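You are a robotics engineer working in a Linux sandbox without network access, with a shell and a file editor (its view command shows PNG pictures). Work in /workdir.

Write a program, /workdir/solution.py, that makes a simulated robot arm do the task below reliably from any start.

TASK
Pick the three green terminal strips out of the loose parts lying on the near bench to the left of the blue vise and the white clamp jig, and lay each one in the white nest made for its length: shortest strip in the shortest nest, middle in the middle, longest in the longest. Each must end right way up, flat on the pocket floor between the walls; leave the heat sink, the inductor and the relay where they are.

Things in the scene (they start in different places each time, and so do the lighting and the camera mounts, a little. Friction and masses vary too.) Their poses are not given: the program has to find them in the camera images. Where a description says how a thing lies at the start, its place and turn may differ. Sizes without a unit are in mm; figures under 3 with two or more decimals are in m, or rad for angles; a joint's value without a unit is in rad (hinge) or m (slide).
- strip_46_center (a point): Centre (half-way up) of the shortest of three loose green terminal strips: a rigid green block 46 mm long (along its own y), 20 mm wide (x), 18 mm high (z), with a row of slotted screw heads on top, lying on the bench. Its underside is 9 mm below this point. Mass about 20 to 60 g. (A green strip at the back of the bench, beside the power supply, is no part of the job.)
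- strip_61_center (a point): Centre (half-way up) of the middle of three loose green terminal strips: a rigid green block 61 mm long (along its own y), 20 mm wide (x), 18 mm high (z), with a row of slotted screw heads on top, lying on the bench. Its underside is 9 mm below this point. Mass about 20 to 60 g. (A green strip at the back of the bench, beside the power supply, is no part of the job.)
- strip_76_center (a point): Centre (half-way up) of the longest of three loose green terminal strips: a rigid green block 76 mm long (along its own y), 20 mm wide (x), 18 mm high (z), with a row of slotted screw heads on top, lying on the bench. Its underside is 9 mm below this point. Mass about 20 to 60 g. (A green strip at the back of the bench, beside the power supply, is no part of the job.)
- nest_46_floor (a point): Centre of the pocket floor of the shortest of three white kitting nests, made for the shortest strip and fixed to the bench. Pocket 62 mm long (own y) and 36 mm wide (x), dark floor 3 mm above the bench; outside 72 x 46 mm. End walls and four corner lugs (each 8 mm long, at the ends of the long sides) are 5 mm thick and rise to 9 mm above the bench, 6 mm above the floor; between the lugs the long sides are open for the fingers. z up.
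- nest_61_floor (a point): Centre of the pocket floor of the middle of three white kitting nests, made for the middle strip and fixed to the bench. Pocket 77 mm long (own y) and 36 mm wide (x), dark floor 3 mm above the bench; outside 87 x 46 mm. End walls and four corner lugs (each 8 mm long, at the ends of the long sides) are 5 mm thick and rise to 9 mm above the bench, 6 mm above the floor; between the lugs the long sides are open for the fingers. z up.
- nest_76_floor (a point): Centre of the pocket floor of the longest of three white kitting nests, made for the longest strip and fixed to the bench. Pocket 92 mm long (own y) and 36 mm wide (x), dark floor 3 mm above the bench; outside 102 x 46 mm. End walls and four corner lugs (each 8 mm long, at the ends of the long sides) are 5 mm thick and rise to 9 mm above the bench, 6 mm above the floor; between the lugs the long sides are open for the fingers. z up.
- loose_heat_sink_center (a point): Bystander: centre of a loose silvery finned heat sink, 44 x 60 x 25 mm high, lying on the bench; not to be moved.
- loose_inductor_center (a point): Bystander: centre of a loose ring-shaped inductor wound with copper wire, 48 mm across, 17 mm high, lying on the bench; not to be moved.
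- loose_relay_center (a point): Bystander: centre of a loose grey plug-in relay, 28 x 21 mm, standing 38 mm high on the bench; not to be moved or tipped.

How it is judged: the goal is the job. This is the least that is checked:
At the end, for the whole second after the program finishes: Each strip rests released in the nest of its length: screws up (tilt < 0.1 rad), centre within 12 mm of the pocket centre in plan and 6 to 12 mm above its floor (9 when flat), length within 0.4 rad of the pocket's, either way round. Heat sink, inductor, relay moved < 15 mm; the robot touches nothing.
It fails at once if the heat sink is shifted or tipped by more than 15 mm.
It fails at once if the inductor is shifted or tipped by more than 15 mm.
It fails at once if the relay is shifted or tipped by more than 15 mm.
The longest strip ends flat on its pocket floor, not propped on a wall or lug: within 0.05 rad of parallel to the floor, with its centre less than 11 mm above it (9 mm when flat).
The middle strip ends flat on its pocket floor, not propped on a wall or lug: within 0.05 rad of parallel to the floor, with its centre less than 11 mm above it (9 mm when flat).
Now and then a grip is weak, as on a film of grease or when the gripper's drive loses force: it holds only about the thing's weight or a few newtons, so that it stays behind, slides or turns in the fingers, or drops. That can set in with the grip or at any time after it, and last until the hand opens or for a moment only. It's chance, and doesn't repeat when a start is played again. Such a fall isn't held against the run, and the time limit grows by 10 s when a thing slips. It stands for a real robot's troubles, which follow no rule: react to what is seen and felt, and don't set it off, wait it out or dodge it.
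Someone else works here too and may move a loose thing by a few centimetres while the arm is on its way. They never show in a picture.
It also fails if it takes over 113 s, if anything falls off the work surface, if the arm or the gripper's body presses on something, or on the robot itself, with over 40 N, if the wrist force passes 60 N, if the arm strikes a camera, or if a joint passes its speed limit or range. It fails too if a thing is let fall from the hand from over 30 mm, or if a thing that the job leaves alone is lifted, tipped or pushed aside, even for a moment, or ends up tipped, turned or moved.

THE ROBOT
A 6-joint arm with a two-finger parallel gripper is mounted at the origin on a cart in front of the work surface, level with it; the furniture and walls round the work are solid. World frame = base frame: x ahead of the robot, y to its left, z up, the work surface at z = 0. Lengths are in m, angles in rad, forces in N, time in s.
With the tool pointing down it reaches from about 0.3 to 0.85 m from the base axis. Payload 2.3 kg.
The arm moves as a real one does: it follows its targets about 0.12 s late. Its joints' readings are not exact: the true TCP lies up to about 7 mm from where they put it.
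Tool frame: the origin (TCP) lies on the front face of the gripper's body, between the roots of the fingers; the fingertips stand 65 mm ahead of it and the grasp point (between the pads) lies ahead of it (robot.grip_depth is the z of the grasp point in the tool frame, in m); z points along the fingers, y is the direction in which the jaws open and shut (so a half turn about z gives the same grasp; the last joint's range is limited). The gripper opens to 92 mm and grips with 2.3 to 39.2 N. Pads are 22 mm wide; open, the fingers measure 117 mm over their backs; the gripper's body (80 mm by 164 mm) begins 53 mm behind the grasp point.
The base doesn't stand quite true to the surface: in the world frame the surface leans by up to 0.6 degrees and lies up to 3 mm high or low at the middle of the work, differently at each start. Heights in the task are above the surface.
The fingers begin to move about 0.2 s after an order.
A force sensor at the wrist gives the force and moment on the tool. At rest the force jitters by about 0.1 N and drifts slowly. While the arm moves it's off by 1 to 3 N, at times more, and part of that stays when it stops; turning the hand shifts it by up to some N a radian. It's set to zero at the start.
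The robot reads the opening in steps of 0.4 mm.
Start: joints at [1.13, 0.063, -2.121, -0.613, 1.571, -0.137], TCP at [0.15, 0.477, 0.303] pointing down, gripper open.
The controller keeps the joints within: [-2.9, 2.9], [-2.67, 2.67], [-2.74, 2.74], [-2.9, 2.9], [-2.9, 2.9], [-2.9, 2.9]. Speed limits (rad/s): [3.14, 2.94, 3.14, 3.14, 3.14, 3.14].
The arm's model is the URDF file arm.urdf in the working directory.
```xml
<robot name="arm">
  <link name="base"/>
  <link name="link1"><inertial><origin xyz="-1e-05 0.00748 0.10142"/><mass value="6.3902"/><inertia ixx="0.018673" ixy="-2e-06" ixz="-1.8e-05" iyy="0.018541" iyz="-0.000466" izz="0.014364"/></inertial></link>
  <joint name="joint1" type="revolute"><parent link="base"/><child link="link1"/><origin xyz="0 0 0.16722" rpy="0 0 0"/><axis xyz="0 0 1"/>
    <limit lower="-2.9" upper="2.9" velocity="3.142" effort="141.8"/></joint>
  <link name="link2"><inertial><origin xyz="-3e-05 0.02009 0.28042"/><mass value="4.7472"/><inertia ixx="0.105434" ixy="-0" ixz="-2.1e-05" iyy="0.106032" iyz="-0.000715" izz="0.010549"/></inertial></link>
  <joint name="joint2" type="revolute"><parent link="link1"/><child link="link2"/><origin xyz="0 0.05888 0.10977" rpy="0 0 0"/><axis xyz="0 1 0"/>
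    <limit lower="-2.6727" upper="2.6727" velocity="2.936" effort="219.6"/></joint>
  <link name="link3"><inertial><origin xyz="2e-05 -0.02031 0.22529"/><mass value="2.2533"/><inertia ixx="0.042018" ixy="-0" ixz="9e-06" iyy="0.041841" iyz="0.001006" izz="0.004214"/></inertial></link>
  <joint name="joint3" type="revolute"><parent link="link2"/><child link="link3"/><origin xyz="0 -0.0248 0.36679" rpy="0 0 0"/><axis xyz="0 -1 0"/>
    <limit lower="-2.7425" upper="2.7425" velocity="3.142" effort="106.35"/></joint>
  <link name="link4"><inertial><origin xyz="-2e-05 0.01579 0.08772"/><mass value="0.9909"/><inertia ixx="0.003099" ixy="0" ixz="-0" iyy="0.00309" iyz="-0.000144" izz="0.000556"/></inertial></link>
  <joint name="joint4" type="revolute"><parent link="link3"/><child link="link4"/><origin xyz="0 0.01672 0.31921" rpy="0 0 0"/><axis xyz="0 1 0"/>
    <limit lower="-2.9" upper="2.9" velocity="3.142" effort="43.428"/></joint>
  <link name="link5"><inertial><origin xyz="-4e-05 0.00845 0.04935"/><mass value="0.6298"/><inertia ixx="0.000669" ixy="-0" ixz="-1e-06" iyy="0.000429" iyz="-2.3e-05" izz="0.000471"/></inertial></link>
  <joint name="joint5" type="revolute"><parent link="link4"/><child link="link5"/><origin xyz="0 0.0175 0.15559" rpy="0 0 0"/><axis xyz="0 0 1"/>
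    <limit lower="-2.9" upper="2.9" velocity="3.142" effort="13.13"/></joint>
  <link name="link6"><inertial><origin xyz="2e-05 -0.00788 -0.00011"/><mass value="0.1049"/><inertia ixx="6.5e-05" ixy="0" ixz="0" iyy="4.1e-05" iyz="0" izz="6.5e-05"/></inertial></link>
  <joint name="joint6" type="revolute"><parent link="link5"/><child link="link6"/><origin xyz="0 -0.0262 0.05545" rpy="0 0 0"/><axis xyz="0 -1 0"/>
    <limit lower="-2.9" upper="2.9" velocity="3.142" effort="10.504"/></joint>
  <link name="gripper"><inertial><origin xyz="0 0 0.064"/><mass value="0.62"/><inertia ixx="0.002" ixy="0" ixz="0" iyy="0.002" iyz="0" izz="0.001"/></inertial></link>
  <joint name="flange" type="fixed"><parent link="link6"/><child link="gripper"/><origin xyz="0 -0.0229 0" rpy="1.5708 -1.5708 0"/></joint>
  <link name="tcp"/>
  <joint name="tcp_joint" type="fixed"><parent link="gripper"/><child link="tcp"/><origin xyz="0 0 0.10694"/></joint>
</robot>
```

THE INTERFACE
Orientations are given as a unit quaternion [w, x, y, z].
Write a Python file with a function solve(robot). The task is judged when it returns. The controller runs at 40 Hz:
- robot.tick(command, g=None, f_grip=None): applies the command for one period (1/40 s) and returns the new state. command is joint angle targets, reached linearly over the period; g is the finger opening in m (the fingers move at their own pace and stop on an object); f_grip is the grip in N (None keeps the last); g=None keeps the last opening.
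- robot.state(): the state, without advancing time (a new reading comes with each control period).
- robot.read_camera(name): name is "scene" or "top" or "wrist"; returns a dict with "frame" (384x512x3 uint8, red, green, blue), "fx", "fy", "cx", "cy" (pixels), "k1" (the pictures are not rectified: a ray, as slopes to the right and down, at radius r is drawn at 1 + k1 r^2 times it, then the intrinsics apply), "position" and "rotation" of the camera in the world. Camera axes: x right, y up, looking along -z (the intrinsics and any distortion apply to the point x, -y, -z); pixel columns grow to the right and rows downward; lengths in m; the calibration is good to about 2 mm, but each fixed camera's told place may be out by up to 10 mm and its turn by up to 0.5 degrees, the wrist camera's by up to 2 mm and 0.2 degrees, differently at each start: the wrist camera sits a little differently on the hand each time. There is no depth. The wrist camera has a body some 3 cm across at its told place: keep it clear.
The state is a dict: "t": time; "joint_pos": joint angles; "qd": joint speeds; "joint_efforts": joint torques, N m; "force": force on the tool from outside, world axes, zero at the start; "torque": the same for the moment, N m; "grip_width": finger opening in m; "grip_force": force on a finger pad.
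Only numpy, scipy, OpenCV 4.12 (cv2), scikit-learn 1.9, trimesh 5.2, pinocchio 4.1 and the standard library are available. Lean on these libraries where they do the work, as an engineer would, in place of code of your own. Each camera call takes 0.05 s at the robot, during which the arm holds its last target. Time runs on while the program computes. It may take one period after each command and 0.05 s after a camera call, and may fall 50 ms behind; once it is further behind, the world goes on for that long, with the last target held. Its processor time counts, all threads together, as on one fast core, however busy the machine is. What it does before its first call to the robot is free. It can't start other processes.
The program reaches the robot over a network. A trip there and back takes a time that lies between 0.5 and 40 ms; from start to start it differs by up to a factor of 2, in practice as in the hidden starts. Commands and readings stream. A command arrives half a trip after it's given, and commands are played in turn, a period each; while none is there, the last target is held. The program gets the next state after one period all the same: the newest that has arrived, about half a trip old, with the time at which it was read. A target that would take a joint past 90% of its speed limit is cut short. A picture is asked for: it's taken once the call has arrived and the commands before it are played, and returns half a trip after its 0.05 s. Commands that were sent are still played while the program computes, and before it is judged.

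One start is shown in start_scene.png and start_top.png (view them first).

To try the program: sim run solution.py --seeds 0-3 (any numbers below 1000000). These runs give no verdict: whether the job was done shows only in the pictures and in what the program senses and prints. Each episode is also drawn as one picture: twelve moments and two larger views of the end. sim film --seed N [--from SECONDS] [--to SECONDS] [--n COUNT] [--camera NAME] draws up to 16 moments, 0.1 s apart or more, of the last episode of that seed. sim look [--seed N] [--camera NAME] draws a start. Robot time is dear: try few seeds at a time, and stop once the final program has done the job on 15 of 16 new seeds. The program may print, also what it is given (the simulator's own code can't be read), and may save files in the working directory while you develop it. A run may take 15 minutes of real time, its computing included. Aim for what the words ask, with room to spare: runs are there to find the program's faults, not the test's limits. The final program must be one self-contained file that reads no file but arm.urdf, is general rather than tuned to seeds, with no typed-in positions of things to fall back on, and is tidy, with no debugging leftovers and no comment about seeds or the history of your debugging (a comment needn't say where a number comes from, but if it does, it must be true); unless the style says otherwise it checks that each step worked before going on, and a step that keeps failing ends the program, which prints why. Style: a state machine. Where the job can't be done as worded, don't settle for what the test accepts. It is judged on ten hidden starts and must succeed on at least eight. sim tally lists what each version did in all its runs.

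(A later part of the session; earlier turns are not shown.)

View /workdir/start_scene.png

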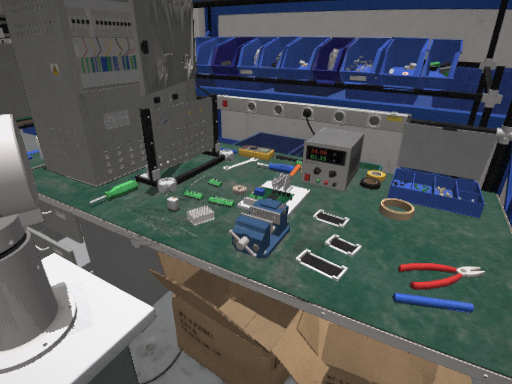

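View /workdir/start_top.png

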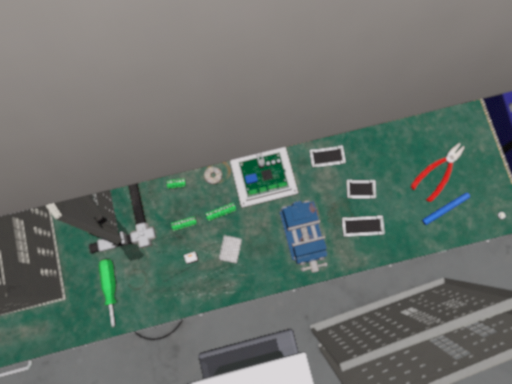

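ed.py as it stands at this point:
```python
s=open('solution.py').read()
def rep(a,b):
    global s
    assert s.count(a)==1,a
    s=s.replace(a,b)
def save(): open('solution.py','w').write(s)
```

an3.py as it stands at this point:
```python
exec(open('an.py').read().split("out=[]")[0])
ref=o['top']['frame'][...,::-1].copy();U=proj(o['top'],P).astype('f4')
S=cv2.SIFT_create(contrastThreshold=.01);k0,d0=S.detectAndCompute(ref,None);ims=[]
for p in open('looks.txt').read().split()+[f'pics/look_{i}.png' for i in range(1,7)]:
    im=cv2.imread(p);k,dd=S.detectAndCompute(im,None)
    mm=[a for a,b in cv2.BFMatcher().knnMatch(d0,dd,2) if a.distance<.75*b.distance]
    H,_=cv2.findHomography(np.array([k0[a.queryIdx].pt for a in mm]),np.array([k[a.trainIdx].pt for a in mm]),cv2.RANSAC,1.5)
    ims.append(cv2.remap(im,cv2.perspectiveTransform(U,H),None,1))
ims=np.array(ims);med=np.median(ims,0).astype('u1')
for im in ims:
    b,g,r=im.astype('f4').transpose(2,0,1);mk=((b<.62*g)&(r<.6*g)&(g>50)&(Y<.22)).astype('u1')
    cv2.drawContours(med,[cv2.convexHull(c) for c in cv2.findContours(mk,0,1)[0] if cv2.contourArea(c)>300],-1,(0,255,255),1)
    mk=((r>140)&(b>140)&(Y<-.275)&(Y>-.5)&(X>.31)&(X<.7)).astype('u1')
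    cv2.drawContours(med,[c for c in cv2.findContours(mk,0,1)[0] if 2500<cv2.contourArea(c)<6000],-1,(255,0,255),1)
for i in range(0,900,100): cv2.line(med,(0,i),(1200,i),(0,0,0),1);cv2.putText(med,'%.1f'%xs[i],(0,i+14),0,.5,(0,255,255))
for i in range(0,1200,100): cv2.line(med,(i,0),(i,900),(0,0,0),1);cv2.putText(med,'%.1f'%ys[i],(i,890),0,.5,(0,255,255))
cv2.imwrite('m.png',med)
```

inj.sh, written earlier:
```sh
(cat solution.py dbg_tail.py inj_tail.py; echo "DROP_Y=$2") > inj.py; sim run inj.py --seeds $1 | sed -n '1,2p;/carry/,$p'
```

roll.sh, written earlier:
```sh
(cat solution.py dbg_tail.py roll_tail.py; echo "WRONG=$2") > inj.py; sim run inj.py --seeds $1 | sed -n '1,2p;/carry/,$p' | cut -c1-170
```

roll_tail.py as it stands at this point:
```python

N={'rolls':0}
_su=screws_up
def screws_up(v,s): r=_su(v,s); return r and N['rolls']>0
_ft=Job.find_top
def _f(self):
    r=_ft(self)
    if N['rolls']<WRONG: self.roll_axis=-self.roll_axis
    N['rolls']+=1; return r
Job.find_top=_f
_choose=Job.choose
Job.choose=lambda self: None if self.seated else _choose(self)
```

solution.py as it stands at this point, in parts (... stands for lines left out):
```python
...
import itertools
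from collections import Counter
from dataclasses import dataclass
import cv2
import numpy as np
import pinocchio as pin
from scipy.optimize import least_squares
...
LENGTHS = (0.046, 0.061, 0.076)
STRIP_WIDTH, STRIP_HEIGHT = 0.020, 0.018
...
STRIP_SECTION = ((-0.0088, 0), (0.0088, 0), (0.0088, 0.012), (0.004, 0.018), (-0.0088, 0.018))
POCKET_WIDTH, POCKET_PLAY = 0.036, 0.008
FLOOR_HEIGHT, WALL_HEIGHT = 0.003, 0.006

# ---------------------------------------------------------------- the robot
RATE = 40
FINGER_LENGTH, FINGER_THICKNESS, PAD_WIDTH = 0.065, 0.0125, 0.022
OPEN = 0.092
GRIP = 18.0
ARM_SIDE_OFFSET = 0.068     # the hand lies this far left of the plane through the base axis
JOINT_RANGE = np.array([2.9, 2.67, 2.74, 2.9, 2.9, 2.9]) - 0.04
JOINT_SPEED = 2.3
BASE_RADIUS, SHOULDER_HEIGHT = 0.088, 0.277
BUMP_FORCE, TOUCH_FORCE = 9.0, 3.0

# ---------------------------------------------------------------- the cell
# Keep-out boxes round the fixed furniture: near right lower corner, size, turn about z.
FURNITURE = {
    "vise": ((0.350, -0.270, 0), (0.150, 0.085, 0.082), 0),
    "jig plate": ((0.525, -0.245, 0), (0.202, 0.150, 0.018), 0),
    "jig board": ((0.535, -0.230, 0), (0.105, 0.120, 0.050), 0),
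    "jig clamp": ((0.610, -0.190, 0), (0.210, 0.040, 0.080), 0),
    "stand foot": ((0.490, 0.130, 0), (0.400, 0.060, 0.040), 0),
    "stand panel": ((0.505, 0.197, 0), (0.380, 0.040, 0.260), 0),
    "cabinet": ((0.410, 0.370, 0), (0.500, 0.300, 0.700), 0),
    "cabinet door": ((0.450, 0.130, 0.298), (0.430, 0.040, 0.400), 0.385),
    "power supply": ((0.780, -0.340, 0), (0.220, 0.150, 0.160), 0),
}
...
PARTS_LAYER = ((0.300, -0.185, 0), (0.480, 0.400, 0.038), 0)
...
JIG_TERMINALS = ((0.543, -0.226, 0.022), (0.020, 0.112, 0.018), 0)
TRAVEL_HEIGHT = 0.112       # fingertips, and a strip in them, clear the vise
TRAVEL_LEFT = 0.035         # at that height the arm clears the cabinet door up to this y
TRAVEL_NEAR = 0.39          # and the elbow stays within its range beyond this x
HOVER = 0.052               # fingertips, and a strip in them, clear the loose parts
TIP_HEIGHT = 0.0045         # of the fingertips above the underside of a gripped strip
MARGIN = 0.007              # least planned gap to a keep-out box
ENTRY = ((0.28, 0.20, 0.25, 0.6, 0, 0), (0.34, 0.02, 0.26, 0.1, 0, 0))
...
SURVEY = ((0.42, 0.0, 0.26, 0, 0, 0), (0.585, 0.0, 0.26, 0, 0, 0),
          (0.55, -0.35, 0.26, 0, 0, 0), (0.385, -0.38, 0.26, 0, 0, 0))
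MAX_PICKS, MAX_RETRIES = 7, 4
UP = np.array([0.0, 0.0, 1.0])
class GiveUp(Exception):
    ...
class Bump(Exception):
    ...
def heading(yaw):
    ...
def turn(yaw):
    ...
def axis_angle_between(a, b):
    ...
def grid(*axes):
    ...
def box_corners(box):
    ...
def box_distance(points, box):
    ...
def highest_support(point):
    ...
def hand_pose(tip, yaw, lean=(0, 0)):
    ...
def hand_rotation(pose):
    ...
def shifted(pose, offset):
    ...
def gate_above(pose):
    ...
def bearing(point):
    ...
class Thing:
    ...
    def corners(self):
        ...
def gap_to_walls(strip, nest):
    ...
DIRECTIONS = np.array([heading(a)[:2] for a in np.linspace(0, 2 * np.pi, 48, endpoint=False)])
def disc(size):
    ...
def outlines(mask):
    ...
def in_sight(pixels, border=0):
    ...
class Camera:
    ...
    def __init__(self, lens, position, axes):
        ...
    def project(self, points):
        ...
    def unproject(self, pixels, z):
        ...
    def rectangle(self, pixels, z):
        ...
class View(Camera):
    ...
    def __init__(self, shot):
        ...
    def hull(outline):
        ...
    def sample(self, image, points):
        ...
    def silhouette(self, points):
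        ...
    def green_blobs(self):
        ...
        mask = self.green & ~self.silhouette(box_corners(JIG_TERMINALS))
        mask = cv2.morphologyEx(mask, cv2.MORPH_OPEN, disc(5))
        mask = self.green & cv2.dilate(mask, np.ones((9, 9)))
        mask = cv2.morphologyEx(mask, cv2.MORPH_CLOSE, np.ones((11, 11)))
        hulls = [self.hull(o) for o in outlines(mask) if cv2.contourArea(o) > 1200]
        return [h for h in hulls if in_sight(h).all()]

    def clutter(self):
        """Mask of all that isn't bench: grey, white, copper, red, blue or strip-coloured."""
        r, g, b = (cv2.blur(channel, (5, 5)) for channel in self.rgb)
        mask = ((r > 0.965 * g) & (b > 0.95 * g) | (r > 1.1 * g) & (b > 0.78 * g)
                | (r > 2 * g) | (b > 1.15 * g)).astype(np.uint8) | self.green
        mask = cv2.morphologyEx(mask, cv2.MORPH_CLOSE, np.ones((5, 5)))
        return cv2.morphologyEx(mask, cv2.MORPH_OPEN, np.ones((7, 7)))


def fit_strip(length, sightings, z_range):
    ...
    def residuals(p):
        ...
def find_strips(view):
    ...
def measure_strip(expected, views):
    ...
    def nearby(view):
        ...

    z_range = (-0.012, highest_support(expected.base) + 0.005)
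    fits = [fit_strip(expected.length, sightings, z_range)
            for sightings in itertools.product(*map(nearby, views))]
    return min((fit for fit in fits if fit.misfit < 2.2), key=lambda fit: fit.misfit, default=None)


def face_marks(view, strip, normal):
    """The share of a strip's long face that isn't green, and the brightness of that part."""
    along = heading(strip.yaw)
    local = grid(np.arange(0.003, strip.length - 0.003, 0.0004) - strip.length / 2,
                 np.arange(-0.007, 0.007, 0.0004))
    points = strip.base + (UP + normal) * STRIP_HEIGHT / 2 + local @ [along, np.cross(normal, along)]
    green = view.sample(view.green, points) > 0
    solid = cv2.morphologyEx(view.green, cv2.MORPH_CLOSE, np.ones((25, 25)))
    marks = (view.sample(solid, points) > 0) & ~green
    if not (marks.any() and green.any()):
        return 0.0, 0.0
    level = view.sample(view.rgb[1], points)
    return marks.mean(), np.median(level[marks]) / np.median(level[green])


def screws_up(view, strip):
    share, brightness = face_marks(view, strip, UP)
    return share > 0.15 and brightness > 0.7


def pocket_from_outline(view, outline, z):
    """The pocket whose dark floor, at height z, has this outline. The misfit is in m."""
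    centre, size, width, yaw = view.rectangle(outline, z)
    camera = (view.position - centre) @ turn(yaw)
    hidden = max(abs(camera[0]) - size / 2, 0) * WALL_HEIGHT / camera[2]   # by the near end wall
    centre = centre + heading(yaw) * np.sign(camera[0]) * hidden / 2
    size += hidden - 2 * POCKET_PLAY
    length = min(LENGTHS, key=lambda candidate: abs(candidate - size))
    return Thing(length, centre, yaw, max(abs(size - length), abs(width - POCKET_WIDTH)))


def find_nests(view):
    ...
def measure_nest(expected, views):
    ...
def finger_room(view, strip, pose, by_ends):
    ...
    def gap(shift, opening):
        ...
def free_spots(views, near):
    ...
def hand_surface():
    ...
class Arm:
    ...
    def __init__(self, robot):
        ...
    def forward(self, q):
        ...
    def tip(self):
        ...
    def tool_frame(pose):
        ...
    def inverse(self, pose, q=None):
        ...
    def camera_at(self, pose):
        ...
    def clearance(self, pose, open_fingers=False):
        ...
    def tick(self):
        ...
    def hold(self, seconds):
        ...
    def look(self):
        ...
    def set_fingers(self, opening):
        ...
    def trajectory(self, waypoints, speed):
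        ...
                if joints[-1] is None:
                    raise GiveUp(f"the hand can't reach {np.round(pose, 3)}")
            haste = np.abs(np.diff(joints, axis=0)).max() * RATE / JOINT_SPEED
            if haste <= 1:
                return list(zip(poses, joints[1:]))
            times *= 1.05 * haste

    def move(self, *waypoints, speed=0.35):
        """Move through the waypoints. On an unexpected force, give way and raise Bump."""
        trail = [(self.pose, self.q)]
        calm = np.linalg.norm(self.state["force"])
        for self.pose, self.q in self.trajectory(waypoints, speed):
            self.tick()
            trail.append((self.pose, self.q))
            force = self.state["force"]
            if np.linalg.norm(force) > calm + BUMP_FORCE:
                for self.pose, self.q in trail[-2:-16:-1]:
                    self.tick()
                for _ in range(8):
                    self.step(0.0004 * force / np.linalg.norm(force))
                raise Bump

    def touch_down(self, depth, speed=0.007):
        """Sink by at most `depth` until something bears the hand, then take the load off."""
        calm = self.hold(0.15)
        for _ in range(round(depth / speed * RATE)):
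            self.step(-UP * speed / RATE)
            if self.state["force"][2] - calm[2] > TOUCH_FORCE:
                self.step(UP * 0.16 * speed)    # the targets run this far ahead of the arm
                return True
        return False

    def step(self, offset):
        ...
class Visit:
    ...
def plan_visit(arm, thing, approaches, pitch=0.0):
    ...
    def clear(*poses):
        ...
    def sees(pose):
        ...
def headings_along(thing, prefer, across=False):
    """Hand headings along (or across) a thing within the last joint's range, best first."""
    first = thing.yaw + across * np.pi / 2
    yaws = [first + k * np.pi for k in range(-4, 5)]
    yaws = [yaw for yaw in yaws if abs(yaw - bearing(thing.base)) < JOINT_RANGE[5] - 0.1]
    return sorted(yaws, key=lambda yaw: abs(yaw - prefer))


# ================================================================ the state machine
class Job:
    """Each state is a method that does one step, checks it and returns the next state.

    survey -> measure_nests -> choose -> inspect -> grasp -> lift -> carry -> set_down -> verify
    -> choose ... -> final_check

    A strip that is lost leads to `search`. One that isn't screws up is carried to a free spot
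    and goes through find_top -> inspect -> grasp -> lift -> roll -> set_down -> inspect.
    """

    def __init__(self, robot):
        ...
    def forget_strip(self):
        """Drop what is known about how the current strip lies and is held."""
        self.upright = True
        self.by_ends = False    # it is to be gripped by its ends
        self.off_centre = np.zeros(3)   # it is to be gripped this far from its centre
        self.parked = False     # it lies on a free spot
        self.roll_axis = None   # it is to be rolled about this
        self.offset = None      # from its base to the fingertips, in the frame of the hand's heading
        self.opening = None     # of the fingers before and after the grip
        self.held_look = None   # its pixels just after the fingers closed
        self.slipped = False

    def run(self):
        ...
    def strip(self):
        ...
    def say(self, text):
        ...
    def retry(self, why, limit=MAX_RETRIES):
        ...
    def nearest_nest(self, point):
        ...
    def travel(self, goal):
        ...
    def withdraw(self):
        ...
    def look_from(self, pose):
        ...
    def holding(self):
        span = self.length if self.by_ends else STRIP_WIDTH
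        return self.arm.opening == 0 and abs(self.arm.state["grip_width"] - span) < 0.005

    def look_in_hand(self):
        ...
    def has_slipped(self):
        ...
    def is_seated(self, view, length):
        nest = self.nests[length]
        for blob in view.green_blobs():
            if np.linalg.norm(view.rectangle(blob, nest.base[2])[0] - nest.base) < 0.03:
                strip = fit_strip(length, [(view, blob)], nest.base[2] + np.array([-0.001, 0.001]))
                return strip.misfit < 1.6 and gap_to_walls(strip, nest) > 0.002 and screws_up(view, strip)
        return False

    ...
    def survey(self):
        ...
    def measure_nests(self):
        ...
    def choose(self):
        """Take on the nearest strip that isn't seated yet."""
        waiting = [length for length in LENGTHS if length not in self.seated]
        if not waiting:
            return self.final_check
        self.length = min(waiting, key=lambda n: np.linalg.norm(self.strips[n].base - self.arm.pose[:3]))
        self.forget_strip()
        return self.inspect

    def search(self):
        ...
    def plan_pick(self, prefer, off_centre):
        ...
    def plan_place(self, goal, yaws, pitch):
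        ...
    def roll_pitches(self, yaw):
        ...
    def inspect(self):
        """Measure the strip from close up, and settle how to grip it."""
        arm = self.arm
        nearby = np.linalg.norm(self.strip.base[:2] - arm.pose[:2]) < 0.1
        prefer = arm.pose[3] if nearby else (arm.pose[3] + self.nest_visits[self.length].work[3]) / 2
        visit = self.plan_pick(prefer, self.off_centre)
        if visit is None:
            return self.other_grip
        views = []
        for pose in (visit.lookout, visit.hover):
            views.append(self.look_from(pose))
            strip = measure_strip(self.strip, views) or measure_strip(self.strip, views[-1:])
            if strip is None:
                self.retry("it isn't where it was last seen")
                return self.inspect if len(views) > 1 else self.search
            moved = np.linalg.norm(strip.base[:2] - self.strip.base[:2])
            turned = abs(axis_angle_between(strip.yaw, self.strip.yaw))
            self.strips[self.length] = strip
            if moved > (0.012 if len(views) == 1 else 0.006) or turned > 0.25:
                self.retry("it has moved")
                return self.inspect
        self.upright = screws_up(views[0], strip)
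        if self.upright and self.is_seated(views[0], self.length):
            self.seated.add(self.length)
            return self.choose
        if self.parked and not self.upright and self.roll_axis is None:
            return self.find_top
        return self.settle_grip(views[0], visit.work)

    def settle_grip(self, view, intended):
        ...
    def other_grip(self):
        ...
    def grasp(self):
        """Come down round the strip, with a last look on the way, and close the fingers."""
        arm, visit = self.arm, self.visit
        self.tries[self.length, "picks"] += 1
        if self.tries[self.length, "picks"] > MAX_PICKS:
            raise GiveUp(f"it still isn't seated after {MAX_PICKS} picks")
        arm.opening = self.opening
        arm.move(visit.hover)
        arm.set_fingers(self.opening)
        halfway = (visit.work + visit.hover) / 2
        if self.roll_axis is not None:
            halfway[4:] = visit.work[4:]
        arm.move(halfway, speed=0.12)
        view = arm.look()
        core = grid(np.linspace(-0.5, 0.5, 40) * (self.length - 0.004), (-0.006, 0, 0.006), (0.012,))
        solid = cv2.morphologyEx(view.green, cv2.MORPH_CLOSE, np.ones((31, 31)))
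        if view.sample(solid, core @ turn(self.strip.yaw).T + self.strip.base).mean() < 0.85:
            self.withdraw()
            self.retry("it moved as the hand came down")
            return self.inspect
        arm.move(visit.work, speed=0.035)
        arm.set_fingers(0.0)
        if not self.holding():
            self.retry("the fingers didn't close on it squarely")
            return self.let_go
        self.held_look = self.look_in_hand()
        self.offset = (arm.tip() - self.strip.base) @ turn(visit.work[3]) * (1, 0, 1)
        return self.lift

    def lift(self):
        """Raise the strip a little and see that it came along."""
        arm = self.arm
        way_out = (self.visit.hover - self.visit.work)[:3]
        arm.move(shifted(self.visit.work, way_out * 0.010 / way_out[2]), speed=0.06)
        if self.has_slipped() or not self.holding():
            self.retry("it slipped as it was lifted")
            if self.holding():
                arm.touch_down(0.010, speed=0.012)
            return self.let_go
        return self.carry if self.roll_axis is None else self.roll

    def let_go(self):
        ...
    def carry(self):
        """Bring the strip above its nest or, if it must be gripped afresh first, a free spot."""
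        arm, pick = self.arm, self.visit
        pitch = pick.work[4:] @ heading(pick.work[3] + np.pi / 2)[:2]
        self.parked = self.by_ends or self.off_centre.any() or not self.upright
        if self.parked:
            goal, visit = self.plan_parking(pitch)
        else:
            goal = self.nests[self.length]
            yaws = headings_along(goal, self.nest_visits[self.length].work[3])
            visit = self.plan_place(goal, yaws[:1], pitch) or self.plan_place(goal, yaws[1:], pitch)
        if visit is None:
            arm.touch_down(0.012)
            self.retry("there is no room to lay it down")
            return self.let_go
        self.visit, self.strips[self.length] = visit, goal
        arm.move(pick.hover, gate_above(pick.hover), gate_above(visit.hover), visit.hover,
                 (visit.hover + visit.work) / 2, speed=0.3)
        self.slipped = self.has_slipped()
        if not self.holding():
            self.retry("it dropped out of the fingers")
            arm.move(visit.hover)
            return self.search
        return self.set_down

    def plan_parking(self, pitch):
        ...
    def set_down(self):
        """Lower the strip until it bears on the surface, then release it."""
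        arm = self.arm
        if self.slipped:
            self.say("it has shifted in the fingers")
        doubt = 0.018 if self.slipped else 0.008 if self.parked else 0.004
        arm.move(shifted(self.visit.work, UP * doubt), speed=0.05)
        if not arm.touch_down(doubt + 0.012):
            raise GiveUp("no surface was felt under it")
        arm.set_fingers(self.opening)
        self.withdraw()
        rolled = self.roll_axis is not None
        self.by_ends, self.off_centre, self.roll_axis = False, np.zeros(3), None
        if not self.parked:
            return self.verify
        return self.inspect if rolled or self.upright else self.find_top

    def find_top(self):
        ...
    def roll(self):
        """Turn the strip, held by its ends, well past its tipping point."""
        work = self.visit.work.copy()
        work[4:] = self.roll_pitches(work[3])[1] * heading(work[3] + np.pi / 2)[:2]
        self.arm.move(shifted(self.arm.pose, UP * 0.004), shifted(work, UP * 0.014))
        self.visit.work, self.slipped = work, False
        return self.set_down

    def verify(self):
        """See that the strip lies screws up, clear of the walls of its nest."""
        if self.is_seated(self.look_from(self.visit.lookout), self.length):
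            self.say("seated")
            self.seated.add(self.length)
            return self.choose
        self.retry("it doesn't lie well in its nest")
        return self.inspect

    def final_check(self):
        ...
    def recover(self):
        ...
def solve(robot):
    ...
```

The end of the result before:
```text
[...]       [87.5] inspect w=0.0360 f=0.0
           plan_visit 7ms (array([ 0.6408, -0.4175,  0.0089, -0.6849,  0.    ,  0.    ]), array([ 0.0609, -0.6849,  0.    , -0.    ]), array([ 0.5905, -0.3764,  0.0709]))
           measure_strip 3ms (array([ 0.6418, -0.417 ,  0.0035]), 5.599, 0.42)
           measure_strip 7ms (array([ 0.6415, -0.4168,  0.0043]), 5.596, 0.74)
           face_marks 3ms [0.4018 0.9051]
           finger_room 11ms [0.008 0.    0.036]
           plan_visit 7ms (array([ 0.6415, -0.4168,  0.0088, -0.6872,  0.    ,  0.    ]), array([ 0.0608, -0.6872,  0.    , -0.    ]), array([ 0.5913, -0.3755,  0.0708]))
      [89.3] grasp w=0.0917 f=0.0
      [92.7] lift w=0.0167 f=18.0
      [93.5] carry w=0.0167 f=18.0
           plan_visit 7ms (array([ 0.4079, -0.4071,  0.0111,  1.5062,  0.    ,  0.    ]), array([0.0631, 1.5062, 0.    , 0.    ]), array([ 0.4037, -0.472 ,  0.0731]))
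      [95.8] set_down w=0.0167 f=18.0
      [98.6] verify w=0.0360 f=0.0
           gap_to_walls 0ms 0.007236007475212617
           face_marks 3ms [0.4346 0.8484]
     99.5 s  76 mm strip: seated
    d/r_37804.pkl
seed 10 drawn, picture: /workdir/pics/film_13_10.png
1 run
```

```bash
cd /workdir; cp d/r_37804.pkl d/roll1.pkl; python -c "
import pickle,cv2,numpy as np
S,L=pickle.load(open('d/roll1.pkl','rb'));out=[]
for tag,t,c in S:
  if t>26 and tag!='lift':
    im=cv2.resize(c['frame'][20:320,200:370,::-1],None,fx=1.5,fy=1.5,interpolation=2);cv2.putText(im,'%s %.1f'%(tag,t),(5,20),0,.6,(0,255,255),2);out.append(im)
out=out[-32:]
while len(out)%8: out.append(0*out[0])
cv2.imwrite('m.png',np.vstack([np.hstack(out[i:i+8]) for i in range(0,len(out),8)]))
for tag,a,s in L[::4]:
  if 53<s['t']<54.5 or 83.8<s['t']<86.5: print(tag,round(s['t'],2),round(s['grip_force'],1),round(s['grip_width'],4))
"
```

View /workdir/m.png

```text
grasp 53.01 0.0 0.0917
grasp 53.11 0.0 0.0914
grasp 53.21 0.0 0.0819
grasp 53.31 18.0 0.0757
grasp 53.41 18.0 0.0757
grasp 53.51 5.2 0.0761
lift 53.67 4.9 0.0761
lift 53.77 4.9 0.0761
lift 53.88 4.9 0.0761
lift 53.98 18.0 0.0757
lift 54.08 18.0 0.0757
lift 54.17 18.0 0.0757
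lift 54.27 18.0 0.0757
lift 54.38 18.0 0.0757
grasp 83.89 0.0 0.036
grasp 83.99 0.0 0.036
grasp 84.09 0.0 0.0288
grasp 84.19 17.9 0.0167
grasp 84.29 18.0 0.0167
grasp 84.39 13.5 0.0167
grasp 84.49 1.4 0.0171
lift 84.66 1.3 0.0171
lift 84.76 1.3 0.0171
lift 84.86 1.3 0.0171
lift 84.96 1.3 0.0171
lift 85.06 1.3 0.0171
lift 85.16 1.3 0.0171
lift 85.26 1.3 0.0171
lift 85.42 1.3 0.0171
lift 85.52 1.3 0.0171
lift 85.62 1.3 0.0171
lift 85.72 1.3 0.0171
lift 85.82 1.3 0.0171
lift 85.92 1.3 0.0171
lift 86.02 1.3 0.0171
lift 86.12 1.3 0.0171
lift 86.22 1.3 0.0171
lift 86.32 1.3 0.0171
let_go 86.42 1.3 0.0171
```

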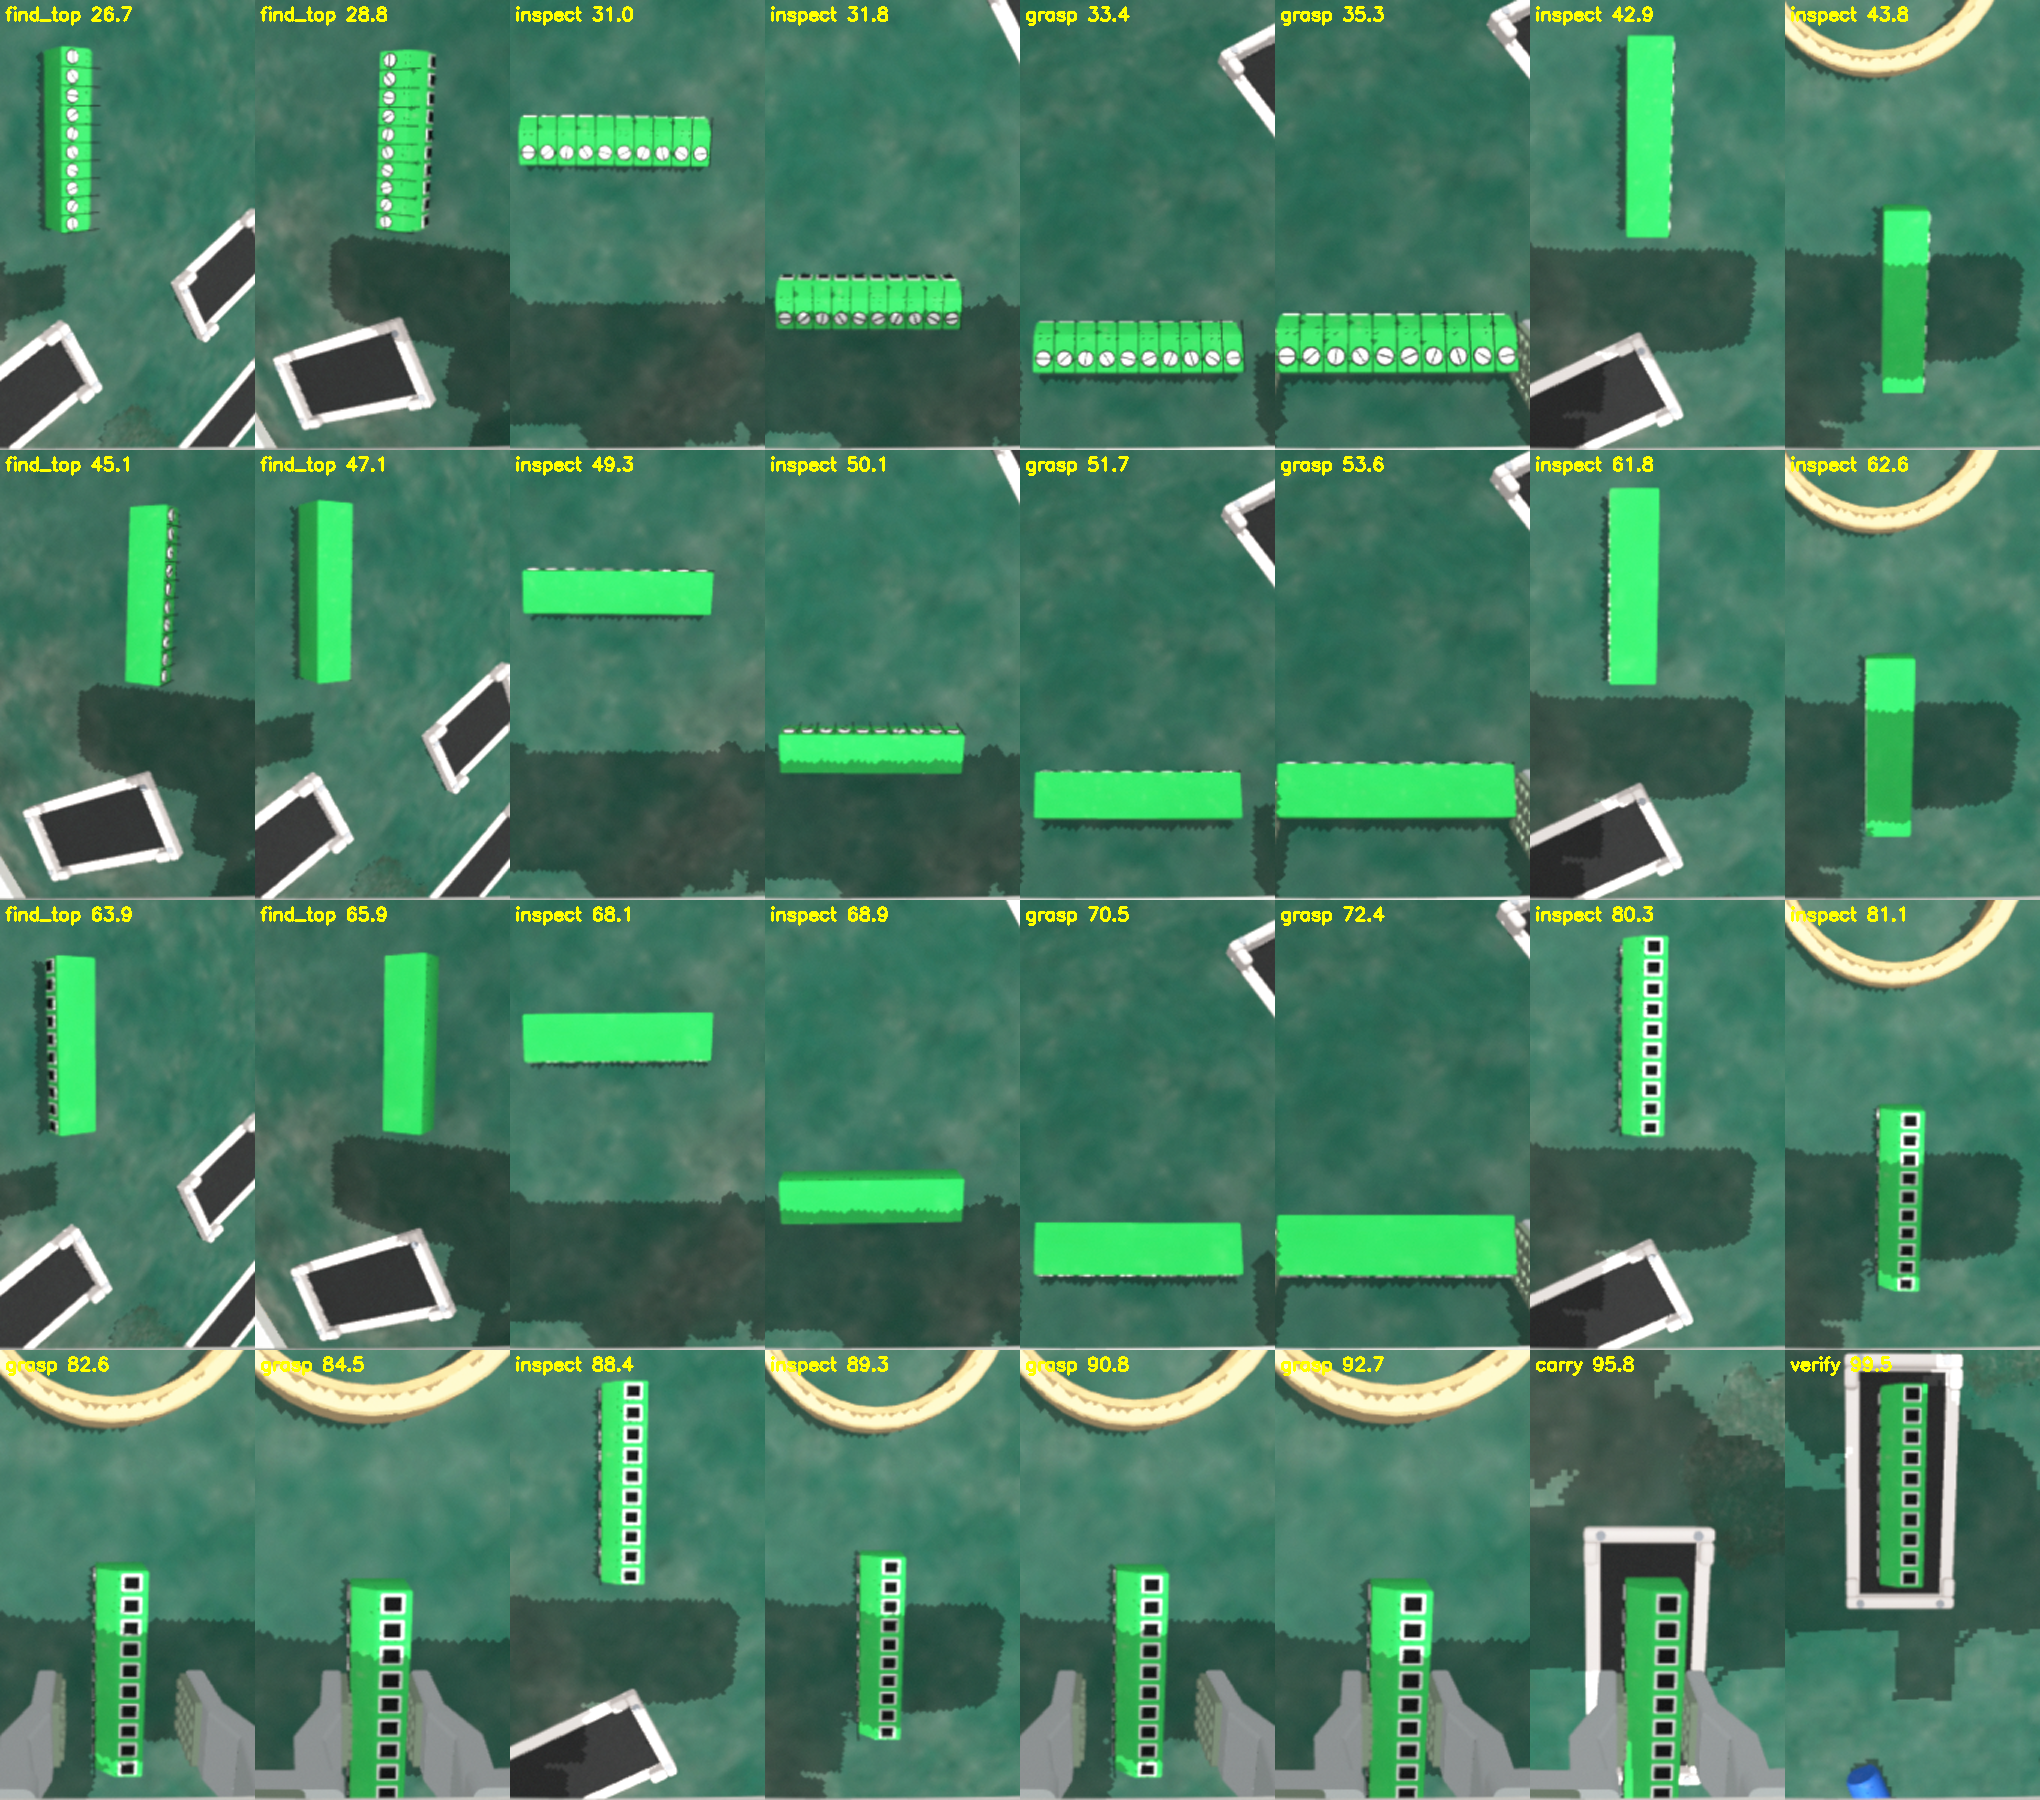

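```bash
cd /workdir; python - <<'E'
import ed
from ed import rep,save
def between(a,b): return ed.s[ed.s.index(a):ed.s.index(b)]
rep(between("def face_marks","def pocket_from_outline"),'''def face_marks(view, strip, normal):
    """The share of a strip's long face that isn't green, and how bright those marks' cores are."""
    along = heading(strip.yaw)
    rows = np.arange(0.003, strip.length - 0.003, 0.0004) - strip.length / 2
    local = grid(rows, np.arange(-0.008, 0.008, 0.0004))
    points = strip.base + (UP + normal) * STRIP_HEIGHT / 2 + local @ [along, np.cross(normal, along)]
    green, solid, level = (view.sample(image, points).reshape(len(rows), -1)
                           for image in (view.green, view.solid_green(), view.rgb[1]))
    marks = solid & ~green
    cores = cv2.erode(marks, disc(9), borderValue=0) > 0
    if not (cores.any() and green.any()):
        return marks.mean(), 0.0
    return marks.mean(), np.mean(level[cores]) / np.mean(level[green > 0])


def top_face(view, strip):
    """What a strip shows on top: bright "screws", dark wire "entries", or a "plain" face."""
    share, brightness = face_marks(view, strip, UP)
    return "plain" if share < 0.1 else "screws" if brightness > 0.8 else "entries"


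''')
rep('''    def clutter(self):''','''    def solid_green(self):
        """Mask of the strip-coloured things with their screws and holes filled in."""
        return cv2.morphologyEx(self.green, cv2.MORPH_CLOSE, np.ones((31, 31)))

    def clutter(self):''')
rep('''        solid = cv2.morphologyEx(view.green, cv2.MORPH_CLOSE, np.ones((31, 31)))
        if view.sample(solid, core @ turn(self.strip.yaw).T + self.strip.base).mean() < 0.85:''','''        if view.sample(view.solid_green(), core @ turn(self.strip.yaw).T + self.strip.base).mean() < 0.85:''')
rep('''                return strip.misfit < 1.6 and gap_to_walls(strip, nest) > 0.002 and screws_up(view, strip)''','''                return (strip.misfit < 1.6 and gap_to_walls(strip, nest) > 0.002
                        and top_face(view, strip) == "screws")''')
rep(between("        self.upright = screws_up(views[0], strip)","        return self.settle_grip"),'''        top = top_face(views[0], strip)
        self.upright = top == "screws"
        if self.upright and self.is_seated(views[0], self.length):
            return self.accept
        rolled, self.rolled = self.rolled, False
        if self.upright and self.roll_axis is not None:
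            self.by_ends, self.roll_axis = False, None
            return self.inspect
        # A roll that brought the entries up is followed by another the same way.
        if self.parked and not self.upright and (self.roll_axis is None or rolled and top == "plain"):
            return self.find_top
''')
rep('''        self.offset = None ''','''        self.rolled = False     # it has just been rolled
        self.offset = None ''')
rep('''        rolled = self.roll_axis is not None
        self.by_ends, self.off_centre, self.roll_axis = False, np.zeros(3), None
''','''        if self.rolled:
            return self.inspect
        self.by_ends, self.off_centre = False, np.zeros(3)
''')
rep("self.inspect if rolled or self.upright else","self.inspect if self.upright else")
rep("self.visit.work, self.slipped = work, False","self.visit.work, self.slipped, self.rolled = work, False, True")
rep('''            self.say("seated")
            self.seated.add(self.length)
            return self.choose
        self.retry("it doesn't lie well in its nest")
        return self.inspect
''','''            return self.accept
        self.retry("it doesn't lie well in its nest")
        return self.inspect

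    def accept(self):
        """Count the strip as seated."""
        self.say("seated")
        self.seated.add(self.length)
        return self.choose
''')
rep("set_down -> verify\n    -> choose ...","set_down -> verify\n    -> accept -> choose ...")
rep('''        self.held_look = self.look_in_hand()
''','''        if arm.state["grip_width"] < SIDEWAYS_WIDTH:
            self.upright = False
        self.held_look = self.look_in_hand()
''')
rep('''GRIP = 18.0
''','''GRIP = 18.0
SIDEWAYS_WIDTH = 0.0174     # the fingers close further than this only on a strip lying on its side
''')
rep('''        if self.has_slipped() or not self.holding():
            self.retry("it slipped as it was lifted")''','''        if self.has_slipped() or not self.holding() or arm.state["grip_force"] < GRIP / 2:
            self.retry("the grip is weak, or it slipped as it was lifted")''')
rep('''    def move(self, *waypoints, speed=0.35):
        """Move through the waypoints. On an unexpected force, give way and raise Bump."""''','''    def move(self, *waypoints, speed=0.35, as_long_as=lambda: True):
        """Move through the waypoints; turn back and return False if the condition fails.

        On an unexpected force, turn back, give way and raise Bump."""''')
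rep(between('''            if np.linalg.norm(force) > calm + BUMP_FORCE:''',"    def touch_down"),'''            bumped = np.linalg.norm(force) > calm + BUMP_FORCE
            if bumped or not as_long_as():
                for self.pose, self.q in trail[-4:-18:-1] or trail[:1]:
                    self.tick()
                if not bumped:
                    return False
                for _ in range(8):
                    self.step(0.0004 * force / np.linalg.norm(force))
                raise Bump
        return True

''')
rep('''abs(self.arm.state["grip_width"] - span) < 0.005''','''abs(self.arm.state["grip_width"] - span) < 0.0045''')
rep('''        if not self.holding():
            self.retry("it dropped out of the fingers")
            arm.move(visit.hover)
            return self.search
        return self.set_down
''','''        return self.set_down if self.holding() else self.dropped

    def dropped(self):
        """The strip has left the fingers: rise, and look for it."""
        self.retry("it dropped out of the fingers")
        self.withdraw()
        return self.search
''')
rep('''        arm.move(shifted(self.visit.work, UP * doubt), speed=0.05)
''','''        if not arm.move(shifted(self.visit.work, UP * doubt), speed=0.04, as_long_as=self.holding):
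            return self.dropped
''')
save()
E
cat > t3.py <<'E'
from solution import *
import pickle,glob
np.set_printoptions(precision=2,suppress=True,linewidth=200)
for f in glob.glob('d/r_*')+['d/drop2.pkl']:
    S,L=pickle.load(open(f,'rb'));r=[]
    for tag,t,c in S:
        if tag in('inspect','verify','final_check'):
            V=View(c);F=[s for s in find_strips(V) if np.linalg.norm(s.base[:2]-V.position[:2])<.08]
            if F: r.append(face_marks(V,min(F,key=lambda s:s.misfit),UP))
    print(f,np.array(r).T,sep='\n');print('weak',[round(s['t'],1) for tag,a,s in L if tag in('lift','carry','set_down') and a[1]==0 and s['grip_force']<12][::8])
E
python t3.py
```

```text
d/r_51925.pkl
[[0.23 0.23 0.23 0.23 0.24 0.23 0.24 0.24 0.24 0.23 0.23 0.23]
 [1.13 1.09 1.07 1.13 1.09 1.08 1.11 1.14 1.12 1.06 1.07 1.07]]
weak []
d/r_79488.pkl
[[0.22 0.23 0.23 0.23 0.24 0.24 0.24 0.24 0.24 0.23 0.25]
 [1.16 1.07 1.07 1.16 1.14 1.03 1.09 1.17 1.2  1.1  1.04]]
weak []
d/r_51658.pkl
[[0.24 0.24 0.23 0.23 0.23 0.23 0.24 0.24 0.23 0.23 0.23]
 [1.25 1.07 1.12 1.18 1.19 1.02 1.08 1.05 1.11 1.11 1.02]]
weak [36.3, 36.5, 36.7, 36.9, 37.1, 37.3]
d/r_37804.pkl
[[0.23 0.24 0.23 0.23 0.01 0.01 0.   0.01 0.   0.   0.   0.   0.36 0.38 0.35 0.37 0.38]
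 [1.08 1.07 1.07 0.82 0.   0.   0.   0.   0.   0.   0.   0.   0.21 0.21 0.2  0.19 0.19]]
weak [53.7, 53.9, 84.7, 84.9, 85.1, 85.4, 85.6, 85.8, 86.0, 86.2]
d/r_8282.pkl
[[0.23 0.24 0.26 0.24 0.25 0.27 0.23 0.24 0.23 0.26 0.28]
 [1.24 1.05 1.05 1.05 1.06 1.04 1.27 1.12 1.2  1.04 1.04]]
weak []
d/r_23921.pkl
[[0.23 0.24 0.26 0.23 0.23 0.27 0.24 0.24 0.25 0.26 0.29]
 [1.12 1.02 1.05 1.23 1.11 1.17 0.94 1.08 1.25 1.05 1.1 ]]
weak []
d/drop2.pkl
[[0.23 0.24 0.21 0.23 0.24 0.23]
 [1.07 1.07 1.17 1.16 1.24 1.05]]
weak [21.2, 21.4, 21.6, 21.8, 22.0, 22.2, 22.4, 22.6, 22.8]
```

```bash
cd /workdir; sed -i 's/brightness > 0.8 else/brightness > 0.5 else/' solution.py
python - <<'E'
s=open('roll_tail.py').read()
s=s.replace("_su=screws_up\ndef screws_up(v,s): r=_su(v,s); return r and N['rolls']>0","_su=top_face\ndef top_face(v,s): r=_su(v,s); return r if N.get('done') else 'plain'\n_ro=Job.roll\ndef _r(self): N['done']=1; return _ro(self)\nJob.roll=_r")
open('roll_tail.py','w').write(s)
E
(sh roll.sh 11 2; sh inj.sh 13 -0.25;  sh inj.sh 14 -0.06) > log.txt; grep -v 'plan_visit.*array\|measure_strip.*array' log.txt
```

```text
seed 11: ran (109.42 s, 0.07 s of it while the program computed)
  peaks (forces smoothed over 0.04 s; joint_speed as a share of its limit): {'wrist_N': 5.47, 'joint_speed': 0.69}
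      [18.9] carry w=0.0189 f=18.0
      [21.6] set_down w=0.0189 f=18.0
      [25.2] find_top w=0.0360 f=0.0
           face_marks 0ms [0.055 0.   ]
           face_marks 4ms [0. 0.]
     28.5 s  46 mm strip: it isn't screws up; rolling it over
      [28.5] inspect w=0.0917 f=0.0
           face_marks 3ms [0.2387 0.897 ]
           finger_room 8ms [ 0.008 -0.     0.062]
      [31.5] grasp w=0.0917 f=0.0
      [35.5] lift w=0.0455 f=18.0
      [36.2] roll w=0.0455 f=18.0
      [38.2] set_down w=0.0455 f=18.0
      [41.8] inspect w=0.0619 f=0.0
           face_marks 0ms [0.0115 0.    ]
      [43.4] find_top w=0.0917 f=0.0
           face_marks 0ms [0.3058 1.0177]
           face_marks 3ms [0. 0.]
     47.6 s  46 mm strip: it isn't screws up; rolling it over
      [47.6] inspect w=0.0917 f=0.0
           face_marks 0ms [0.0067 0.    ]
           finger_room 7ms [ 0.008 -0.     0.062]
      [50.6] grasp w=0.0917 f=0.0
      [54.5] lift w=0.0455 f=18.0
      [55.3] roll w=0.0455 f=18.0
      [57.2] set_down w=0.0455 f=18.0
      [61.4] inspect w=0.0619 f=0.0
           face_marks 3ms [0. 0.]
      [62.9] find_top w=0.0917 f=0.0
           face_marks 0ms [0. 0.]
           face_marks 3ms [0.1975 0.6699]
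     67.2 s  46 mm strip: it isn't screws up; rolling it over
      [67.2] inspect w=0.0917 f=0.0
           face_marks 3ms [0. 0.]
           finger_room 8ms [ 0.008 -0.     0.062]
      [70.2] grasp w=0.0917 f=0.0
      [74.1] lift w=0.0455 f=18.0
      [74.9] roll w=0.0455 f=18.0
      [76.9] set_down w=0.0455 f=18.0
      [81.0] inspect w=0.0619 f=0.0
           face_marks 3ms [0.3473 0.1967]
           finger_room 7ms [ 0.008 -0.     0.062]
      [82.6] grasp w=0.0917 f=0.0
      [86.5] lift w=0.0455 f=18.0
      [87.3] roll w=0.0455 f=18.0
      [89.3] set_down w=0.0455 f=18.0
      [93.4] inspect w=0.0619 f=0.0
           face_marks 0ms [0.2345 0.8704]
      [94.9] inspect w=0.0917 f=0.0
           face_marks 0ms [0.2395 1.0075]
           finger_room 7ms [0.008 0.    0.036]
      [97.4] grasp w=0.0917 f=0.0
      [100.8] lift w=0.0189 f=18.0
      [101.6] carry w=0.0189 f=18.0
      [104.0] set_down w=0.0189 f=18.0
      [107.0] verify w=0.0360 f=0.0
           gap_to_walls 0ms 0.006208339308541649
           face_marks 3ms [0.2323 1.106 ]
    108.0 s  46 mm strip: seated
    d/r_51658.pkl
seed 11 drawn, picture: /workdir/pics/film_14_11.png
1 run
seed 13: ran (81.01 s)
  peaks (forces smoothed over 0.04 s; joint_speed as a share of its limit): {'wrist_N': 6.22, 'joint_speed': 0.69}; upsets: ['strip_46 was moved 32 mm at 1.6 s']
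      [19.9] carry w=0.0189 f=18.0
     22.7 s  61 mm strip: it dropped out of the fingers
      [23.3] search w=0.0004 f=0.0
      [24.8] inspect w=0.0917 f=0.0
           face_marks 0ms [0. 0.]
           finger_room 11ms [-0.006  0.     0.036]
           gap_to_walls 0ms -0.0343629157439186
      [26.8] grasp w=0.0917 f=0.0
      [30.2] lift w=0.0189 f=18.0
      [31.0] carry w=0.0189 f=18.0
      [33.0] set_down w=0.0189 f=18.0
      [36.4] find_top w=0.0360 f=0.0
           face_marks 0ms [0. 0.]
           face_marks 3ms [0.2607 0.7448]
     39.7 s  61 mm strip: it isn't screws up; rolling it over
      [39.7] inspect w=0.0917 f=0.0
           face_marks 3ms [0. 0.]
           finger_room 7ms [ 0.008 -0.     0.077]
      [42.7] grasp w=0.0917 f=0.0
      [46.5] lift w=0.0604 f=18.0
      [47.3] roll w=0.0604 f=18.0
      [49.2] set_down w=0.0604 f=18.0
      [53.3] inspect w=0.0772 f=0.0
           face_marks 4ms [0.3647 0.3239]
           finger_room 7ms [ 0.008 -0.     0.077]
      [54.9] grasp w=0.0917 f=0.0
      [58.7] lift w=0.0608 f=18.0
      [59.5] roll w=0.0608 f=18.0
      [61.4] set_down w=0.0608 f=18.0
      [65.5] inspect w=0.0772 f=0.0
           face_marks 3ms [0.2467 1.077 ]
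      [67.0] inspect w=0.0917 f=0.0
           face_marks 3ms [0.2464 1.0434]
           finger_room 12ms [0.008 0.    0.036]
      [69.5] grasp w=0.0917 f=0.0
      [72.9] lift w=0.0189 f=18.0
      [73.7] carry w=0.0189 f=18.0
      [75.4] set_down w=0.0189 f=18.0
      [78.7] verify w=0.0360 f=0.0
           gap_to_walls 0ms 0.006900677234754557
           face_marks 0ms [0.2634 1.05  ]
     79.6 s  61 mm strip: seated
    d/r_8282.pkl
seed 13 drawn, picture: /workdir/pics/film_15_13.png
1 run
seed 14: ran (41.36 s)
  peaks (forces smoothed over 0.04 s; joint_speed as a share of its limit): {'wrist_N': 2.53, 'joint_speed': 0.68}
      [19.5] carry w=0.0189 f=18.0
     21.8 s  76 mm strip: it dropped out of the fingers
      [22.4] search w=0.0004 f=0.0
      [27.0] inspect w=0.0917 f=0.0
           face_marks 0ms [0.2376 1.0962]
           finger_room 7ms [0.008 0.    0.036]
      [29.3] grasp w=0.0917 f=0.0
      [32.8] lift w=0.0189 f=18.0
      [33.6] carry w=0.0189 f=18.0
      [35.9] set_down w=0.0189 f=18.0
      [39.0] verify w=0.0360 f=0.0
           gap_to_walls 0ms 0.0071253192654897185
           face_marks 0ms [0.2726 1.0834]
     40.0 s  76 mm strip: seated
    d/r_23921.pkl
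seed 14 drawn, picture: /workdir/pics/film_16_14.png
1 run
```

```bash
cd /workdir; cat >> an3.py <<'E'
for seed,im in zip([*range(10,40),*range(1,7)],ims):
    b,g,r=im.astype('f4').transpose(2,0,1);mk=((b<.62*g)&(r<.6*g)&(g>50)&(Y<.22)&(X<.8)).astype('u1')
    for c in cv2.findContours(mk,0,1)[0]:
        if cv2.contourArea(c)>300:
            u,v=c[:,0].mean(0);x,y=1-v/1e3,.6-u/1e3
            if y>.085 or (y<-.085 and x<.52) or x>.69: print('S',seed,round(x,3),round(y,3))
E
python an3.py | grep '^S'
```

```text
S 10 0.412 0.134
S 17 0.424 0.147
S 19 0.405 -0.1
S 20 0.435 0.157
S 21 0.456 -0.094
S 23 0.477 0.091
S 29 0.418 0.16
S 31 0.704 -0.013
S 32 0.657 0.108
S 34 0.463 -0.091
S 36 0.415 0.111
S 2 0.419 0.105
S 3 0.474 -0.118
S 6 0.404 0.127
```

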